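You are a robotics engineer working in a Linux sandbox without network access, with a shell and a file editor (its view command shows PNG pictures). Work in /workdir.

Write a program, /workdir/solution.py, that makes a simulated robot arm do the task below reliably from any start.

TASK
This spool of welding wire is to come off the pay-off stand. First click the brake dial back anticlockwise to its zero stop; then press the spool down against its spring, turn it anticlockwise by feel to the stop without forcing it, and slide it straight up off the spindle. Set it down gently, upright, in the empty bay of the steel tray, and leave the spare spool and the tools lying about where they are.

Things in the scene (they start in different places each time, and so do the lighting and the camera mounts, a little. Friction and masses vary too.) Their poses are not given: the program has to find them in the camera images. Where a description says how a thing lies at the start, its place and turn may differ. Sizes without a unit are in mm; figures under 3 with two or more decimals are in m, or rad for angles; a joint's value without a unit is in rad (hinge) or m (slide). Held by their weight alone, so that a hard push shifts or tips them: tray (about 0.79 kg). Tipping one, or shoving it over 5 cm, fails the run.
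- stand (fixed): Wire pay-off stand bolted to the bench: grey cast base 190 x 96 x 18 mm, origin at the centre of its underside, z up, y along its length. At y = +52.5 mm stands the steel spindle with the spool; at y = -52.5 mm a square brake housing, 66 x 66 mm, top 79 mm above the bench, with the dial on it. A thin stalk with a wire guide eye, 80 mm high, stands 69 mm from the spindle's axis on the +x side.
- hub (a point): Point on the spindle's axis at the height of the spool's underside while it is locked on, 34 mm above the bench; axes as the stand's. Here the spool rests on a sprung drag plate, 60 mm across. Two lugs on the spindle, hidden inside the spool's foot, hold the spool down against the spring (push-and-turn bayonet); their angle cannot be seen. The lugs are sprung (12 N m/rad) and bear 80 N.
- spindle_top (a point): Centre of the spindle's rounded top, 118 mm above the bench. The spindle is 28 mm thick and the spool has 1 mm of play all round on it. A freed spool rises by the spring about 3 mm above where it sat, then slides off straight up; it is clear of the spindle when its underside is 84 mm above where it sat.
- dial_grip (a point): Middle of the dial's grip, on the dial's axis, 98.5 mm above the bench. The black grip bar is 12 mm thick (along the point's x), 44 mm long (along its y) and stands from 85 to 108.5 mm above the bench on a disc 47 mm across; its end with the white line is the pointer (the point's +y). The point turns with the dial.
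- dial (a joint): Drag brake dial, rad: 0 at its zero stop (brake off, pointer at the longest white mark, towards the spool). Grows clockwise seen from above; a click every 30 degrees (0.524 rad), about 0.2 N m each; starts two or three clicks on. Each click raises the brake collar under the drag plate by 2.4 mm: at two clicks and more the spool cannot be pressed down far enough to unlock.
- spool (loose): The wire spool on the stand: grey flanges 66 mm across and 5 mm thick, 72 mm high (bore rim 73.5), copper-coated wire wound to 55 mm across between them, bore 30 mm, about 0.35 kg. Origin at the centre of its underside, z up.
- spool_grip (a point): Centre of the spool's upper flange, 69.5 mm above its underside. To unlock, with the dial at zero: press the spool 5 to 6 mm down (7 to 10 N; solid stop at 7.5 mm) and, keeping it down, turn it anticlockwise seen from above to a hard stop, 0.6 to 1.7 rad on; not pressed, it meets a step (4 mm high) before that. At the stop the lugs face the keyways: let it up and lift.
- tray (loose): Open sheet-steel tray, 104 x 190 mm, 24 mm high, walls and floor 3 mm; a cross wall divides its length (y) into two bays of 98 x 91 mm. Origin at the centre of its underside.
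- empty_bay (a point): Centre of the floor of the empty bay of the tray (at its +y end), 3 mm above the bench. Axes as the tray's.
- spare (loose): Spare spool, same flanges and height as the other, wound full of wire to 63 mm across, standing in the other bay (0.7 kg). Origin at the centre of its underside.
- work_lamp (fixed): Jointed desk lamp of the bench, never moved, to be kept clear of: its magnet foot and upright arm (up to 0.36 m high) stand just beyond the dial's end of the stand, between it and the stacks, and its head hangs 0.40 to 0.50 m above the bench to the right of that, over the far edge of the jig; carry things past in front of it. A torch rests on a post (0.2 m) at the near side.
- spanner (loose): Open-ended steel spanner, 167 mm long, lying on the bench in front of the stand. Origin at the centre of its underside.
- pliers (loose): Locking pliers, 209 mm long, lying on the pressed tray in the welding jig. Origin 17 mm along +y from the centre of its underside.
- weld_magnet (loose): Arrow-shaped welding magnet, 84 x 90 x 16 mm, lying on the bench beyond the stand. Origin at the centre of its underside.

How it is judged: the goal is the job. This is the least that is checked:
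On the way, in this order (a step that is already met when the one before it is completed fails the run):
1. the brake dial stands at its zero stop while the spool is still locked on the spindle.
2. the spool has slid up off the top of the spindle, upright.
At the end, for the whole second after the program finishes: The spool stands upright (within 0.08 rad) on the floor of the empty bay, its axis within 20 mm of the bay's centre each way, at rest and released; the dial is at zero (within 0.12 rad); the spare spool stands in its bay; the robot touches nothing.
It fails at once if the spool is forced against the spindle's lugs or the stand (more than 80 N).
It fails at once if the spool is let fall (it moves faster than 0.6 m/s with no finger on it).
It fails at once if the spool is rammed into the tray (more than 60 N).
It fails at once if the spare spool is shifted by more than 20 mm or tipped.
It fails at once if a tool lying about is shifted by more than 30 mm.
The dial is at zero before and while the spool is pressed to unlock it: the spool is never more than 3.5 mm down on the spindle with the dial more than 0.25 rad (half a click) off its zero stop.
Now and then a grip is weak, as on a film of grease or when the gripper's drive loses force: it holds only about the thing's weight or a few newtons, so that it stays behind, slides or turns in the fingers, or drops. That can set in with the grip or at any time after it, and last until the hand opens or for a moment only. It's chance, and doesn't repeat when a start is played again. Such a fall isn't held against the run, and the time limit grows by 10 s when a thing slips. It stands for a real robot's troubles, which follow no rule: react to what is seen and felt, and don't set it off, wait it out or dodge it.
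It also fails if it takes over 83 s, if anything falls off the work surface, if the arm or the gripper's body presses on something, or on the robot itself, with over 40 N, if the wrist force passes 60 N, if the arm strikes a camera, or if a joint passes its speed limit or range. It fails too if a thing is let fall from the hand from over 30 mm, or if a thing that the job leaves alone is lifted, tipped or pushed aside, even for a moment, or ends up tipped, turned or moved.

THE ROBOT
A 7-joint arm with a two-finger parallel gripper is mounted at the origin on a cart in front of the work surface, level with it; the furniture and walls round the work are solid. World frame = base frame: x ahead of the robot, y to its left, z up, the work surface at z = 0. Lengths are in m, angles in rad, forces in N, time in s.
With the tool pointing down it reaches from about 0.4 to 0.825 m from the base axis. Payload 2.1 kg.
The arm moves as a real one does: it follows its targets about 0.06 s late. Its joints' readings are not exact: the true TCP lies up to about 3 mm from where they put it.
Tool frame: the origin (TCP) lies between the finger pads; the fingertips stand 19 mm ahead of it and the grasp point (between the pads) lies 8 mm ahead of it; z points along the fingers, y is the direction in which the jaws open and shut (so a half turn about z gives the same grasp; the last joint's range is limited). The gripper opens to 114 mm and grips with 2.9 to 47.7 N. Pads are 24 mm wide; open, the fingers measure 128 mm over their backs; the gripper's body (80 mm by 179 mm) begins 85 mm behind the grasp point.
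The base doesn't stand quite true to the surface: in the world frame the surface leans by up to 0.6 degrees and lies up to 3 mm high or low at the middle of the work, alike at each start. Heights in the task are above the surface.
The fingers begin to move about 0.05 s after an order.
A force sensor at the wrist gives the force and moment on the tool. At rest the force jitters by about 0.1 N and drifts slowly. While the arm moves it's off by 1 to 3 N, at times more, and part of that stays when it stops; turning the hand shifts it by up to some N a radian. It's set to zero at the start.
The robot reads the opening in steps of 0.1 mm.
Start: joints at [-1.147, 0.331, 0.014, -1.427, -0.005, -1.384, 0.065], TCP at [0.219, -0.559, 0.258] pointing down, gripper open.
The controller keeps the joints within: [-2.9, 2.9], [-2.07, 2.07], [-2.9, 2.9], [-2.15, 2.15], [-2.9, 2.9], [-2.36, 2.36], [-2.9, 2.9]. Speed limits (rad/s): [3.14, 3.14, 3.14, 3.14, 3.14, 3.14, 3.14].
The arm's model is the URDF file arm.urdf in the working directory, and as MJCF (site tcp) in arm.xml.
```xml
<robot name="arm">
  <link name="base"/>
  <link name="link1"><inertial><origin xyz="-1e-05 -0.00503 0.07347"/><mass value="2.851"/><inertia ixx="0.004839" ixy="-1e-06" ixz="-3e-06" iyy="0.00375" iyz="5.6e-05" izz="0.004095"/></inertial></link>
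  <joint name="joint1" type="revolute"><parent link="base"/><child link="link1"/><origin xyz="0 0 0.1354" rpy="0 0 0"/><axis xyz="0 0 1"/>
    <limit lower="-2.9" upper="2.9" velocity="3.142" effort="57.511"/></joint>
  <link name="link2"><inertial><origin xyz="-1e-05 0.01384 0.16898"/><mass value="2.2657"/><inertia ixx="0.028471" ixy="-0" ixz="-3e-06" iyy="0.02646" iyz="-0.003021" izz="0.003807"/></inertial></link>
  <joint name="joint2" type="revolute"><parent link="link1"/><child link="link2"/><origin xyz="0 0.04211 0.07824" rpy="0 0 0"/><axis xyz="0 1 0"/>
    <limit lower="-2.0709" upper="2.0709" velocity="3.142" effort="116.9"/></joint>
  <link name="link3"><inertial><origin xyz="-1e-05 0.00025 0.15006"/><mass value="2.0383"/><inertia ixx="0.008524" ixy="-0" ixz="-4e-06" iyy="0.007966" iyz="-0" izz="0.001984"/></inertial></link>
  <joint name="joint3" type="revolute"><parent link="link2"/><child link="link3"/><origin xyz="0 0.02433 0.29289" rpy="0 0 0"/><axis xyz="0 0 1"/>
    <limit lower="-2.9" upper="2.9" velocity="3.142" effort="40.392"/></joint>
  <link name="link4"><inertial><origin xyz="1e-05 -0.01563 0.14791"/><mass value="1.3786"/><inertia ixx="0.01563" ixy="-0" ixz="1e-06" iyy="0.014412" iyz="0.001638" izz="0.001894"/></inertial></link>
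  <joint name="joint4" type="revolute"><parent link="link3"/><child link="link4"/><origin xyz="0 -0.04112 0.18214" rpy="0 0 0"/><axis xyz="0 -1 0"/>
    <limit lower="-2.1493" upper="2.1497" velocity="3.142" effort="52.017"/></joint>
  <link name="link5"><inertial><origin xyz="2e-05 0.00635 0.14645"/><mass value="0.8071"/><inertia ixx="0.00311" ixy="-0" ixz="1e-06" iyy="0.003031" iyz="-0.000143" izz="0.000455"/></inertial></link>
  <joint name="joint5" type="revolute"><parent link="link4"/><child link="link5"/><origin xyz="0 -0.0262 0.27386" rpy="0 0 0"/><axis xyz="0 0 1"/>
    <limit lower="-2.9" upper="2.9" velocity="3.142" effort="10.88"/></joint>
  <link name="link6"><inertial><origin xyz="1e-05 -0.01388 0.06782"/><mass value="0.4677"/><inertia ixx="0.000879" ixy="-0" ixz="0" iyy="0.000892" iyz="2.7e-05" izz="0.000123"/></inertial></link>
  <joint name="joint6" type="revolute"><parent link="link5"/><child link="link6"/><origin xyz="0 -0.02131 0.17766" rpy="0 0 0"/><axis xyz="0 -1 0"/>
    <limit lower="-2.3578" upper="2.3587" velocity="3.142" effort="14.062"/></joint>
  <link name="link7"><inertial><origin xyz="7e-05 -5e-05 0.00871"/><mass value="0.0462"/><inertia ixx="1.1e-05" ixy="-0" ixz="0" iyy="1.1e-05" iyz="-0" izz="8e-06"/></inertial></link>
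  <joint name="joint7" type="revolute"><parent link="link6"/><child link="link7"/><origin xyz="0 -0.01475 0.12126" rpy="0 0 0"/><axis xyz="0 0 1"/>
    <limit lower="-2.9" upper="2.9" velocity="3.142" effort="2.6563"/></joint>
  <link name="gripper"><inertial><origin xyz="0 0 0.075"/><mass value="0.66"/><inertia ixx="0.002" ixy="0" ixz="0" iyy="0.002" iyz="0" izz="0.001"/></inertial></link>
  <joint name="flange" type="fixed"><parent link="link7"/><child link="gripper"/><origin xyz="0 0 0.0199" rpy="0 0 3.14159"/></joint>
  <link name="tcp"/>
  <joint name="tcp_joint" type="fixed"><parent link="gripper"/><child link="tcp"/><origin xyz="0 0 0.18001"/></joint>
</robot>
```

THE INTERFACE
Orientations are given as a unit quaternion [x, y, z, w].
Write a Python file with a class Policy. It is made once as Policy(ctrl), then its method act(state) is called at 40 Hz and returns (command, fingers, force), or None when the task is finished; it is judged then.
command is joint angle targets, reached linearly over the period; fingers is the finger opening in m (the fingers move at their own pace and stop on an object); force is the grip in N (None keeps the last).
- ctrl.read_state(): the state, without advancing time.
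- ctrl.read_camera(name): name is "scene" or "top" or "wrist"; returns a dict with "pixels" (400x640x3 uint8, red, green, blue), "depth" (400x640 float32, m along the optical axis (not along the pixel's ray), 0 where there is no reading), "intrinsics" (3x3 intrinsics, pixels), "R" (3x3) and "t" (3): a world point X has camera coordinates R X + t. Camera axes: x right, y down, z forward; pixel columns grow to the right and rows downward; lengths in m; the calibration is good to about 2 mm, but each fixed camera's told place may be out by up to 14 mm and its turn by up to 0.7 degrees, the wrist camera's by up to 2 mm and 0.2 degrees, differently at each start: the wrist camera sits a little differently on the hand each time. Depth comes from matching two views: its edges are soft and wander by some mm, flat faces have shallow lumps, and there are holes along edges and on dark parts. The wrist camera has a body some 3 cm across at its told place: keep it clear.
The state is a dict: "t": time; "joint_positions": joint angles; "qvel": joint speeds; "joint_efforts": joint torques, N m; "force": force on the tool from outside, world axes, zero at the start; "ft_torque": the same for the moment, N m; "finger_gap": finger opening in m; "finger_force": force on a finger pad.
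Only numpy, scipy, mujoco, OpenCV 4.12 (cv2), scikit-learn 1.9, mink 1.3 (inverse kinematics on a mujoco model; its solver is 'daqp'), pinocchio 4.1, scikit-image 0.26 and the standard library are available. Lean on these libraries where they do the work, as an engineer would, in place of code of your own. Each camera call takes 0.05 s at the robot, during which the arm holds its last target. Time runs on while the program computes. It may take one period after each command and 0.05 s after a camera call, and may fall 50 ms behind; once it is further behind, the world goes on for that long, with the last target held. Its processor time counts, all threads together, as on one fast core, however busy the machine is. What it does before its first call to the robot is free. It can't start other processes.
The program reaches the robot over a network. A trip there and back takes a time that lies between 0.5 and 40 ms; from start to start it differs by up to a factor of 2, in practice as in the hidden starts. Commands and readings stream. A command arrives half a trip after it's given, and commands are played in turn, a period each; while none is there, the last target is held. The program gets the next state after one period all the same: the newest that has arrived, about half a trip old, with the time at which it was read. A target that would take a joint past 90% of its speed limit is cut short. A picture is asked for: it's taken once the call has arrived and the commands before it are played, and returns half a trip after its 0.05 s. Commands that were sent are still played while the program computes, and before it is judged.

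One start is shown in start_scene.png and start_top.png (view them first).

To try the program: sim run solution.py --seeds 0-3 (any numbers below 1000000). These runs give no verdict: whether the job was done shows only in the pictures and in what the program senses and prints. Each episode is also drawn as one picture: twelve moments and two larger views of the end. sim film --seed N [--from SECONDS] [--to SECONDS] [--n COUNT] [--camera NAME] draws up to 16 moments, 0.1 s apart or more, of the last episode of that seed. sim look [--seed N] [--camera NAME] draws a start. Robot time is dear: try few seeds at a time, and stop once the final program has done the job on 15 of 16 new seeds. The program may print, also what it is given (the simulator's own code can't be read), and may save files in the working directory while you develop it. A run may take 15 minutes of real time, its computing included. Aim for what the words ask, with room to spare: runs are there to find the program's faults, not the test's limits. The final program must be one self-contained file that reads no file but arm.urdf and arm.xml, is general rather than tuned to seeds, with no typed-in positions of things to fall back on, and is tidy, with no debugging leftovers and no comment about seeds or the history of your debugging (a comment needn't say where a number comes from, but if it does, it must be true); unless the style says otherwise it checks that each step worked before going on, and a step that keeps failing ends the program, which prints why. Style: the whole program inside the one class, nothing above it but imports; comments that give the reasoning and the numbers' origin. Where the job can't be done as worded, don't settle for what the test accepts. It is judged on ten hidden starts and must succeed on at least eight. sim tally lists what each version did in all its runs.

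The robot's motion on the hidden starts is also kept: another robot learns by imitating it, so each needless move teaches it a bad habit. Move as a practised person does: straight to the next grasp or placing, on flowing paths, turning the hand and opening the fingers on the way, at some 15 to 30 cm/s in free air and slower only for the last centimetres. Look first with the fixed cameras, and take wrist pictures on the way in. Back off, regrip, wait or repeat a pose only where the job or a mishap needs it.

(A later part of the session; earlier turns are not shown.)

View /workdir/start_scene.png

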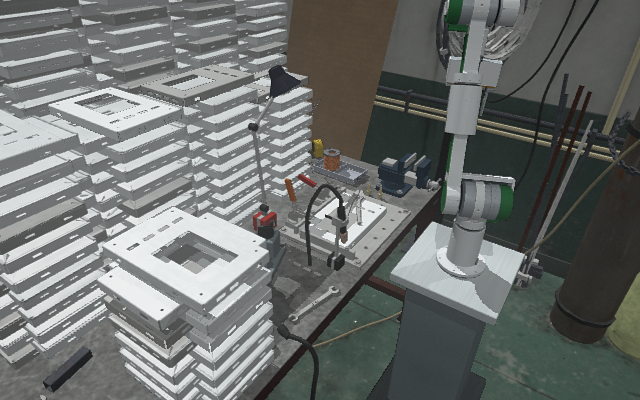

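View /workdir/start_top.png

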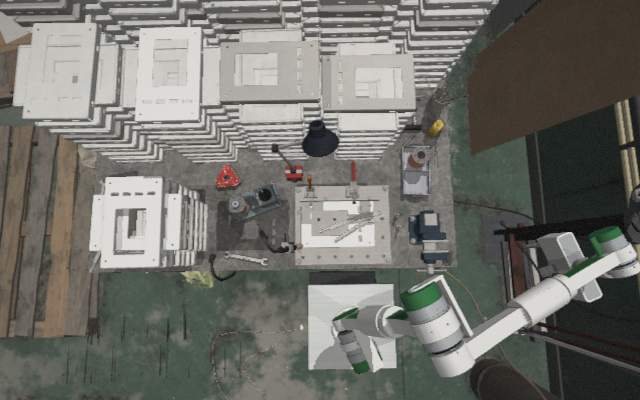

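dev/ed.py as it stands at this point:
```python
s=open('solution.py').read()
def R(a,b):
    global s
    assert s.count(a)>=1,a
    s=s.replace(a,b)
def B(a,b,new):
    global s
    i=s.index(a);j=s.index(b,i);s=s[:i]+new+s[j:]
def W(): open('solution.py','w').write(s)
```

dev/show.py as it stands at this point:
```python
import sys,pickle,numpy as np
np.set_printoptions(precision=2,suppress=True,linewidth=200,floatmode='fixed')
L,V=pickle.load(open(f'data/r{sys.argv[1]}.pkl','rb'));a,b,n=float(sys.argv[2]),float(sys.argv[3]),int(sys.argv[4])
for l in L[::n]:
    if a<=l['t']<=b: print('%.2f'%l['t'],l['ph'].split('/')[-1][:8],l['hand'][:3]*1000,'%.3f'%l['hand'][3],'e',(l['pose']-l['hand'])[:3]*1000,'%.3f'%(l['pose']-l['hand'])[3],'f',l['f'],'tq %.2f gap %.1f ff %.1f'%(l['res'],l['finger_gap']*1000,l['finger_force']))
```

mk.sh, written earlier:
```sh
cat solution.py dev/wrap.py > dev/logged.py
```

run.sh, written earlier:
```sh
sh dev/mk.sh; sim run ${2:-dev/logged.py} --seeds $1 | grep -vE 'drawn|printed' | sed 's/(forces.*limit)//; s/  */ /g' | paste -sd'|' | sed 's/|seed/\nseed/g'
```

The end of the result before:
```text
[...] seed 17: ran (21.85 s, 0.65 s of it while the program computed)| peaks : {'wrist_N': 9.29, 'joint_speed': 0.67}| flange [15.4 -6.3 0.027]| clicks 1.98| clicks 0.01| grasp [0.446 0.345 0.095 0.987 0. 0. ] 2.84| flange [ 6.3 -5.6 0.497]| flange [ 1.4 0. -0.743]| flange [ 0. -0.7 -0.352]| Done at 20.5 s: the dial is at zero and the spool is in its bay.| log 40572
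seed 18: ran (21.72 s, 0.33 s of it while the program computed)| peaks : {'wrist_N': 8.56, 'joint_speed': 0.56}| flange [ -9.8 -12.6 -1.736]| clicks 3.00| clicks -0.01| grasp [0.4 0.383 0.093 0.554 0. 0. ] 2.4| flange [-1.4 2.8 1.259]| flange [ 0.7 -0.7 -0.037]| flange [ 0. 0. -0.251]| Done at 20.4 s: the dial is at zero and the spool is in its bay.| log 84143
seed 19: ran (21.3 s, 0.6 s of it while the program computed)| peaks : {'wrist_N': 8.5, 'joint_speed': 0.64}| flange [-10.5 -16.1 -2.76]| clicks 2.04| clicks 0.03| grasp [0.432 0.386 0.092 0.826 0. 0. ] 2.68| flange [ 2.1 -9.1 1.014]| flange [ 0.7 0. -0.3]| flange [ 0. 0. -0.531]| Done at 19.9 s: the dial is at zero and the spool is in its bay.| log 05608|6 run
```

```bash
cd /workdir; cat > dev/ed6.py <<'E'
from ed import *
R("0.5 if turn == self.FULL_TURN else 0.0","0.0 if self.over(top) else 0.5")
R("        if np.linalg.norm((grasp - self.pose)[:2]) < 0.008:","        if self.over(grasp):")
R("    def holding(self):",'''    def over(self, point):
        """Whether the point lies between the open fingers, seen from above."""
        return np.linalg.norm(point[:2] - self.pose[:2]) < 0.008

    def holding(self):''')
R('''        lookout = self.pose.copy()
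        lookout[2], lookout[4:] = max(self.pose[2], 0.24), 0.0
        yield from self.follow(self.glide(lookout))
''','''        if self.pose[2] < 0.15:     # too low to see all of it
            yield from self.follow(self.glide(self.pose + (0.16 - self.pose[2]) * self.UP))
''')
W()
E
python dev/ed6.py; sh dev/mk.sh
# A: let go 10 mm up the spindle; also weak drive on the first dial grip
cat dev/logged.py - > dev/fA.py <<'E'
_B2=Policy
class Policy(_B2):
    done=False;n=0;dial=False
    def act(s,st):
        r=super().act(st)
        if r is None: return r
        ph=s._log[-1]['ph']
        if 'turn_dial' in ph and not s.dial: s.weak=True; return r[0],r[1],2.9
        if getattr(s,'weak',0) and 'open_to' in ph: s.dial=True
        if 'slide_off' in ph and not s.done and s.hand()[2]>s.seat+.006:
            return r[0],.08,r[2]
        if 'take_off_spindle/open_to' in ph: s.done=True
        return r
E
# B: stand the spool on the bench beside the path, report it lost
cat dev/logged.py - > dev/fB.py <<'E'
_B2=Policy
class Policy(_B2):
    first=True
    def set_down(s,carry):
        if not s.first: return (yield from super().set_down(carry))
        s.first=False
        g=np.r_[.45,.25,s.dial[2]+.061+.006,.8,s.pose[4],0]
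        yield from s.follow(s.route(g+.1*s.UP,leave=.04,arrive=.02,holding=True))
        yield from s.follow(s.glide(g));s.tare()
        while s.force()[2]<3:
            s.pose[2]-=.0004;yield s.command()
        yield from s.open_to(.086,.08)
        yield from s.follow(s.glide(s.pose+.13*s.UP));yield from s.follow(s.glide(s.pose+[.01,-.025,0,0,0,0]))
        return False
E
# C: false stop, so the spool is lifted while still locked
cat dev/logged.py - > dev/fC.py <<'E'
_B2=Policy
class Policy(_B2):
    first=True
    def turn_spool(s,last,p):
        if not s.first: return (yield from super().turn_spool(last,p))
        s.first=False
        yield from super().turn_spool(s.pose[3]+.3,p)
        return True
E
sh dev/run.sh 20-20 dev/fA.py; sh dev/run.sh 1-1 dev/fB.py; sh dev/run.sh 21-21 dev/fC.py
```

```text
seed 20: stopped at 5.76 s: the program stopped with an error, or used up its computing time (5.76 s, 0.6 s of it while the program computed)| peaks : {'wrist_N': 3.17, 'joint_speed': 0.23}| Traceback (most recent call last):| File "/workdir/dev/fA.py", line 898, in act| if 'turn_dial' in ph and not s.dial: s.weak=True; return r[0],r[1],2.9| ^^^^^^| ValueError: The truth value of an array with more than one element is ambiguous. Use a.any() or a.all()| flange [ 3.5 13.3 -1.143]| clicks 2.04|1 run
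seed 1: ran (30.75 s, 0.59 s of it while the program computed)| peaks : {'wrist_N': 15.85, 'joint_speed': 0.58}| flange [ 10.5 -18.9 -1.605]| clicks 2.00| clicks -0.00| grasp [ 0.379 0.437 0.093 0.647 -0.2 0. ] 2.5| The spool slipped in the fingers while turning; gripping again.| flange [-0.7 0.7 -3.496]| grasp [ 0.378 0.438 0.09 1.65 -0.2 0. ] 2.34| The spool is not in the fingers; looking for it.| flange None| flange [0. 0. 0.125]| The spool is not in its bay; fetching it.| grasp [0.452 0.25 0.06 0.835 0. 0. ] 0.83| flange [ 2.1 -0.7 1.283]| flange [ 1.4 0.7 -0.907]| flange [-0.7 -1.4 -0.337]| Done at 29.4 s: the dial is at zero and the spool is in its bay.| log 80293|1 run
seed 21: ran (25.22 s, 0.74 s of it while the program computed)| peaks : {'wrist_N': 20.84, 'joint_speed': 0.52}| flange [-14.7 -13.3 -2.191]| clicks 2.51| clicks 0.03| grasp [0.449 0.38 0.093 0.337 0. 0. ] 2.19| No stop within this stroke; gripping again for another.| The spool is still held on the spindle; unlocking again.| flange [0. 0.7 0.727]| grasp [0.449 0.38 0.094 0.338 0. 0. ] 2.19| flange [ 7. -0.7 1.005]| flange [-0.7 -0.7 0.566]| flange [ 0. -1.4 -0.431]| Done at 23.9 s: the dial is at zero and the spool is in its bay.| log 24036|1 run
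```

```bash
cd /workdir; sed -i 's/n=0;dial=False/n=0;dd=False/; s/and not s.dial:/and not s.dd:/; s/s.dial=True/s.dd=True/' dev/fA.py; sh dev/run.sh 20-20 dev/fA.py; python dev/show.py 80293 12.3 15.5 4; ls -t pics/film*_1.png | head -1; cp $(ls -t pics/film*_1.png | head -1) pics/a.png
```

View /workdir/pics/a.png

```text
seed 20: ran (24.02 s, 0.82 s of it while the program computed)| peaks : {'wrist_N': 9.52, 'joint_speed': 0.53}| flange [ 3.5 13.3 -1.171]| clicks 2.06| The dial prised the fingers apart; gripping again.| clicks 2.00| The dial is not at zero yet; gripping it again.| clicks 0.01| grasp [ 0.414 0.355 0.094 -0.194 0. 0. ] 1.66| The spool slipped from the fingers on the spindle; gripping again.| flange [1.4 2.1 3.035]| grasp [0.415 0.357 0.097 0.578 0. 0. ] 0.58| flange [ 1.4 -2.1 0.996]| flange [-0.7 -0.7 -0.988]| flange [ 0. -0.7 -0.298]| Done at 22.7 s: the dial is at zero and the spool is in its bay.| log 15246|1 run
12.38 turn_spo [379.02 439.35  89.20] 1.176 e [-0.83 -2.65 -1.44] 0.066 f [-0.09 -0.64  6.53] tq 0.13 gap 64.1 ff 35.0
12.47 turn_spo [379.02 439.35  88.72] 1.250 e [-0.83 -2.66 -1.38] 0.066 f [-0.37 -0.36  7.01] tq 0.17 gap 64.1 ff 35.0
12.57 turn_spo [379.00 439.36  88.38] 1.325 e [-0.81 -2.66 -1.21] 0.067 f [ 0.05 -0.21  7.70] tq 0.15 gap 64.1 ff 35.0
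12.68 turn_spo [378.96 439.36  88.27] 1.400 e [-0.77 -2.66 -1.17] 0.067 f [-0.06 -0.17  8.08] tq 0.17 gap 64.1 ff 35.0
12.78 turn_spo [378.80 439.36  88.17] 1.475 e [-0.61 -2.67 -1.08] 0.067 f [-0.27 -0.66  7.78] tq 0.18 gap 64.1 ff 35.0
12.88 turn_spo [378.66 439.33  88.11] 1.550 e [-0.47 -2.63 -0.98] 0.067 f [ 0.30 -0.39  7.26] tq 0.15 gap 64.1 ff 35.0
12.97 turn_spo [378.63 439.26  88.10] 1.625 e [-0.44 -2.56 -0.92] 0.067 f [ 0.45 -0.48  7.73] tq 0.15 gap 64.1 ff 35.0
13.07 turn_spo [378.62 439.19  88.10] 1.700 e [-0.43 -2.49 -0.87] 0.067 f [0.19 0.09 7.53] tq 0.15 gap 64.1 ff 35.0
13.18 turn_spo [378.60 439.11  88.10] 1.775 e [-0.41 -2.41 -0.81] 0.067 f [0.38 0.12 7.63] tq 0.15 gap 64.1 ff 35.0
13.28 turn_spo [378.70 439.07  87.98] 1.846 e [-0.51 -2.37 -0.61] 0.071 f [ 0.18 -0.00  6.44] tq 0.35 gap 64.1 ff 35.0
13.38 turn_spo [378.62 439.15  87.57] 1.920 e [-0.43 -2.45  0.07] 0.071 f [0.54 0.78 4.61] tq 0.39 gap 64.1 ff 35.0
13.47 open_to [378.69 438.92  87.23] 1.989 e [-0.50 -2.22  0.53] 0.021 f [0.05 0.48 4.15] tq 0.32 gap 64.0 ff 35.0
13.57 open_to [377.43 435.29  85.93] 2.016 e [0.76 1.41 1.82] -0.006 f [ 1.00 -0.73  0.06] tq -0.01 gap 71.3 ff 0.0
13.68 wait [375.93 436.05  85.99] 2.012 e [2.26 0.65 1.76] -0.001 f [ 1.11 -0.60  0.02] tq 0.01 gap 82.9 ff 0.0
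13.78 wait [375.63 435.90  86.17] 2.012 e [2.56 0.80 1.59] -0.002 f [ 0.99 -0.50 -0.25] tq -0.00 gap 85.6 ff 0.0
13.93 follow [376.93 436.02  86.79] 2.009 e [1.24 0.74 1.08] -0.017 f [ 0.86 -0.61 -0.10] tq 0.00 gap 86.0 ff 0.0
14.03 follow [378.75 437.32  87.01] 1.981 e [-0.65 -0.39  1.20] -0.047 f [ 0.96 -0.50 -0.27] tq -0.01 gap 86.0 ff 0.0
14.13 follow [380.08 437.40  87.45] 1.914 e [-2.07 -0.20  1.29] -0.069 f [ 0.77 -0.66 -0.19] tq -0.00 gap 86.0 ff 0.0
14.23 follow [380.02 437.56  87.99] 1.826 e [-2.10 -0.12  1.21] -0.058 f [ 0.44 -0.90  0.59] tq 0.00 gap 86.0 ff 0.0
14.33 follow [379.95 437.75  88.50] 1.748 e [-2.08 -0.14  1.04] -0.037 f [ 0.40 -0.98 -0.01] tq 0.00 gap 86.0 ff 0.0
14.43 follow [379.88 437.92  88.85] 1.693 e [-2.06 -0.18  0.92] -0.021 f [ 0.51 -0.47 -0.40] tq -0.00 gap 86.0 ff 0.0
14.53 follow [379.84 438.02  89.07] 1.658 e [-2.03 -0.22  0.81] -0.005 f [ 0.38 -0.56 -0.32] tq -0.01 gap 86.0 ff 0.0
14.63 close_on [379.58 437.87  89.18] 1.645 e [-1.78 -0.07  0.72] 0.005 f [0.00 0.00 0.00] tq 0.00 gap 86.0 ff 0.0
14.73 close_on [379.04 437.75  89.36] 1.645 e [-1.24  0.05  0.54] 0.005 f [-0.10  0.14  0.00] tq 0.00 gap 81.4 ff 0.0
14.83 close_on [378.53 437.77  89.58] 1.646 e [-0.73  0.03  0.32] 0.004 f [ 0.10 -0.00  0.04] tq -0.00 gap 69.2 ff 0.0
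14.93 close_on [378.68 437.83  90.05] 1.647 e [-0.88 -0.03 -0.15] 0.004 f [ 0.44 -0.05  0.71] tq 0.03 gap 64.1 ff 35.0
15.03 unlock [378.65 437.84  90.07] 1.647 e [-0.85 -0.04 -1.55] 0.003 f [ 0.56 -0.42  1.98] tq 0.04 gap 64.1 ff 35.0
15.13 unlock [378.64 437.91  89.90] 1.648 e [-0.84 -0.11 -2.67] 0.002 f [-0.18 -1.24  5.30] tq 0.08 gap 64.1 ff 35.0
15.23 unlock [378.63 437.99  89.74] 1.648 e [-0.87 -0.28 -3.70] 0.002 f [-1.11 -2.06  8.33] tq 0.09 gap 64.1 ff 35.0
15.33 unlock [378.63 438.05  89.59] 1.648 e [-1.01 -0.59 -4.66] 0.002 f [-1.72 -2.87 10.89] tq 0.09 gap 64.1 ff 35.0
15.43 turn_spo [378.62 438.09  89.41] 1.648 e [-1.26 -1.04 -5.17] 0.005 f [-2.41 -3.51 14.44] tq 0.09 gap 64.1 ff 35.0
pics/film_60_1.png
```

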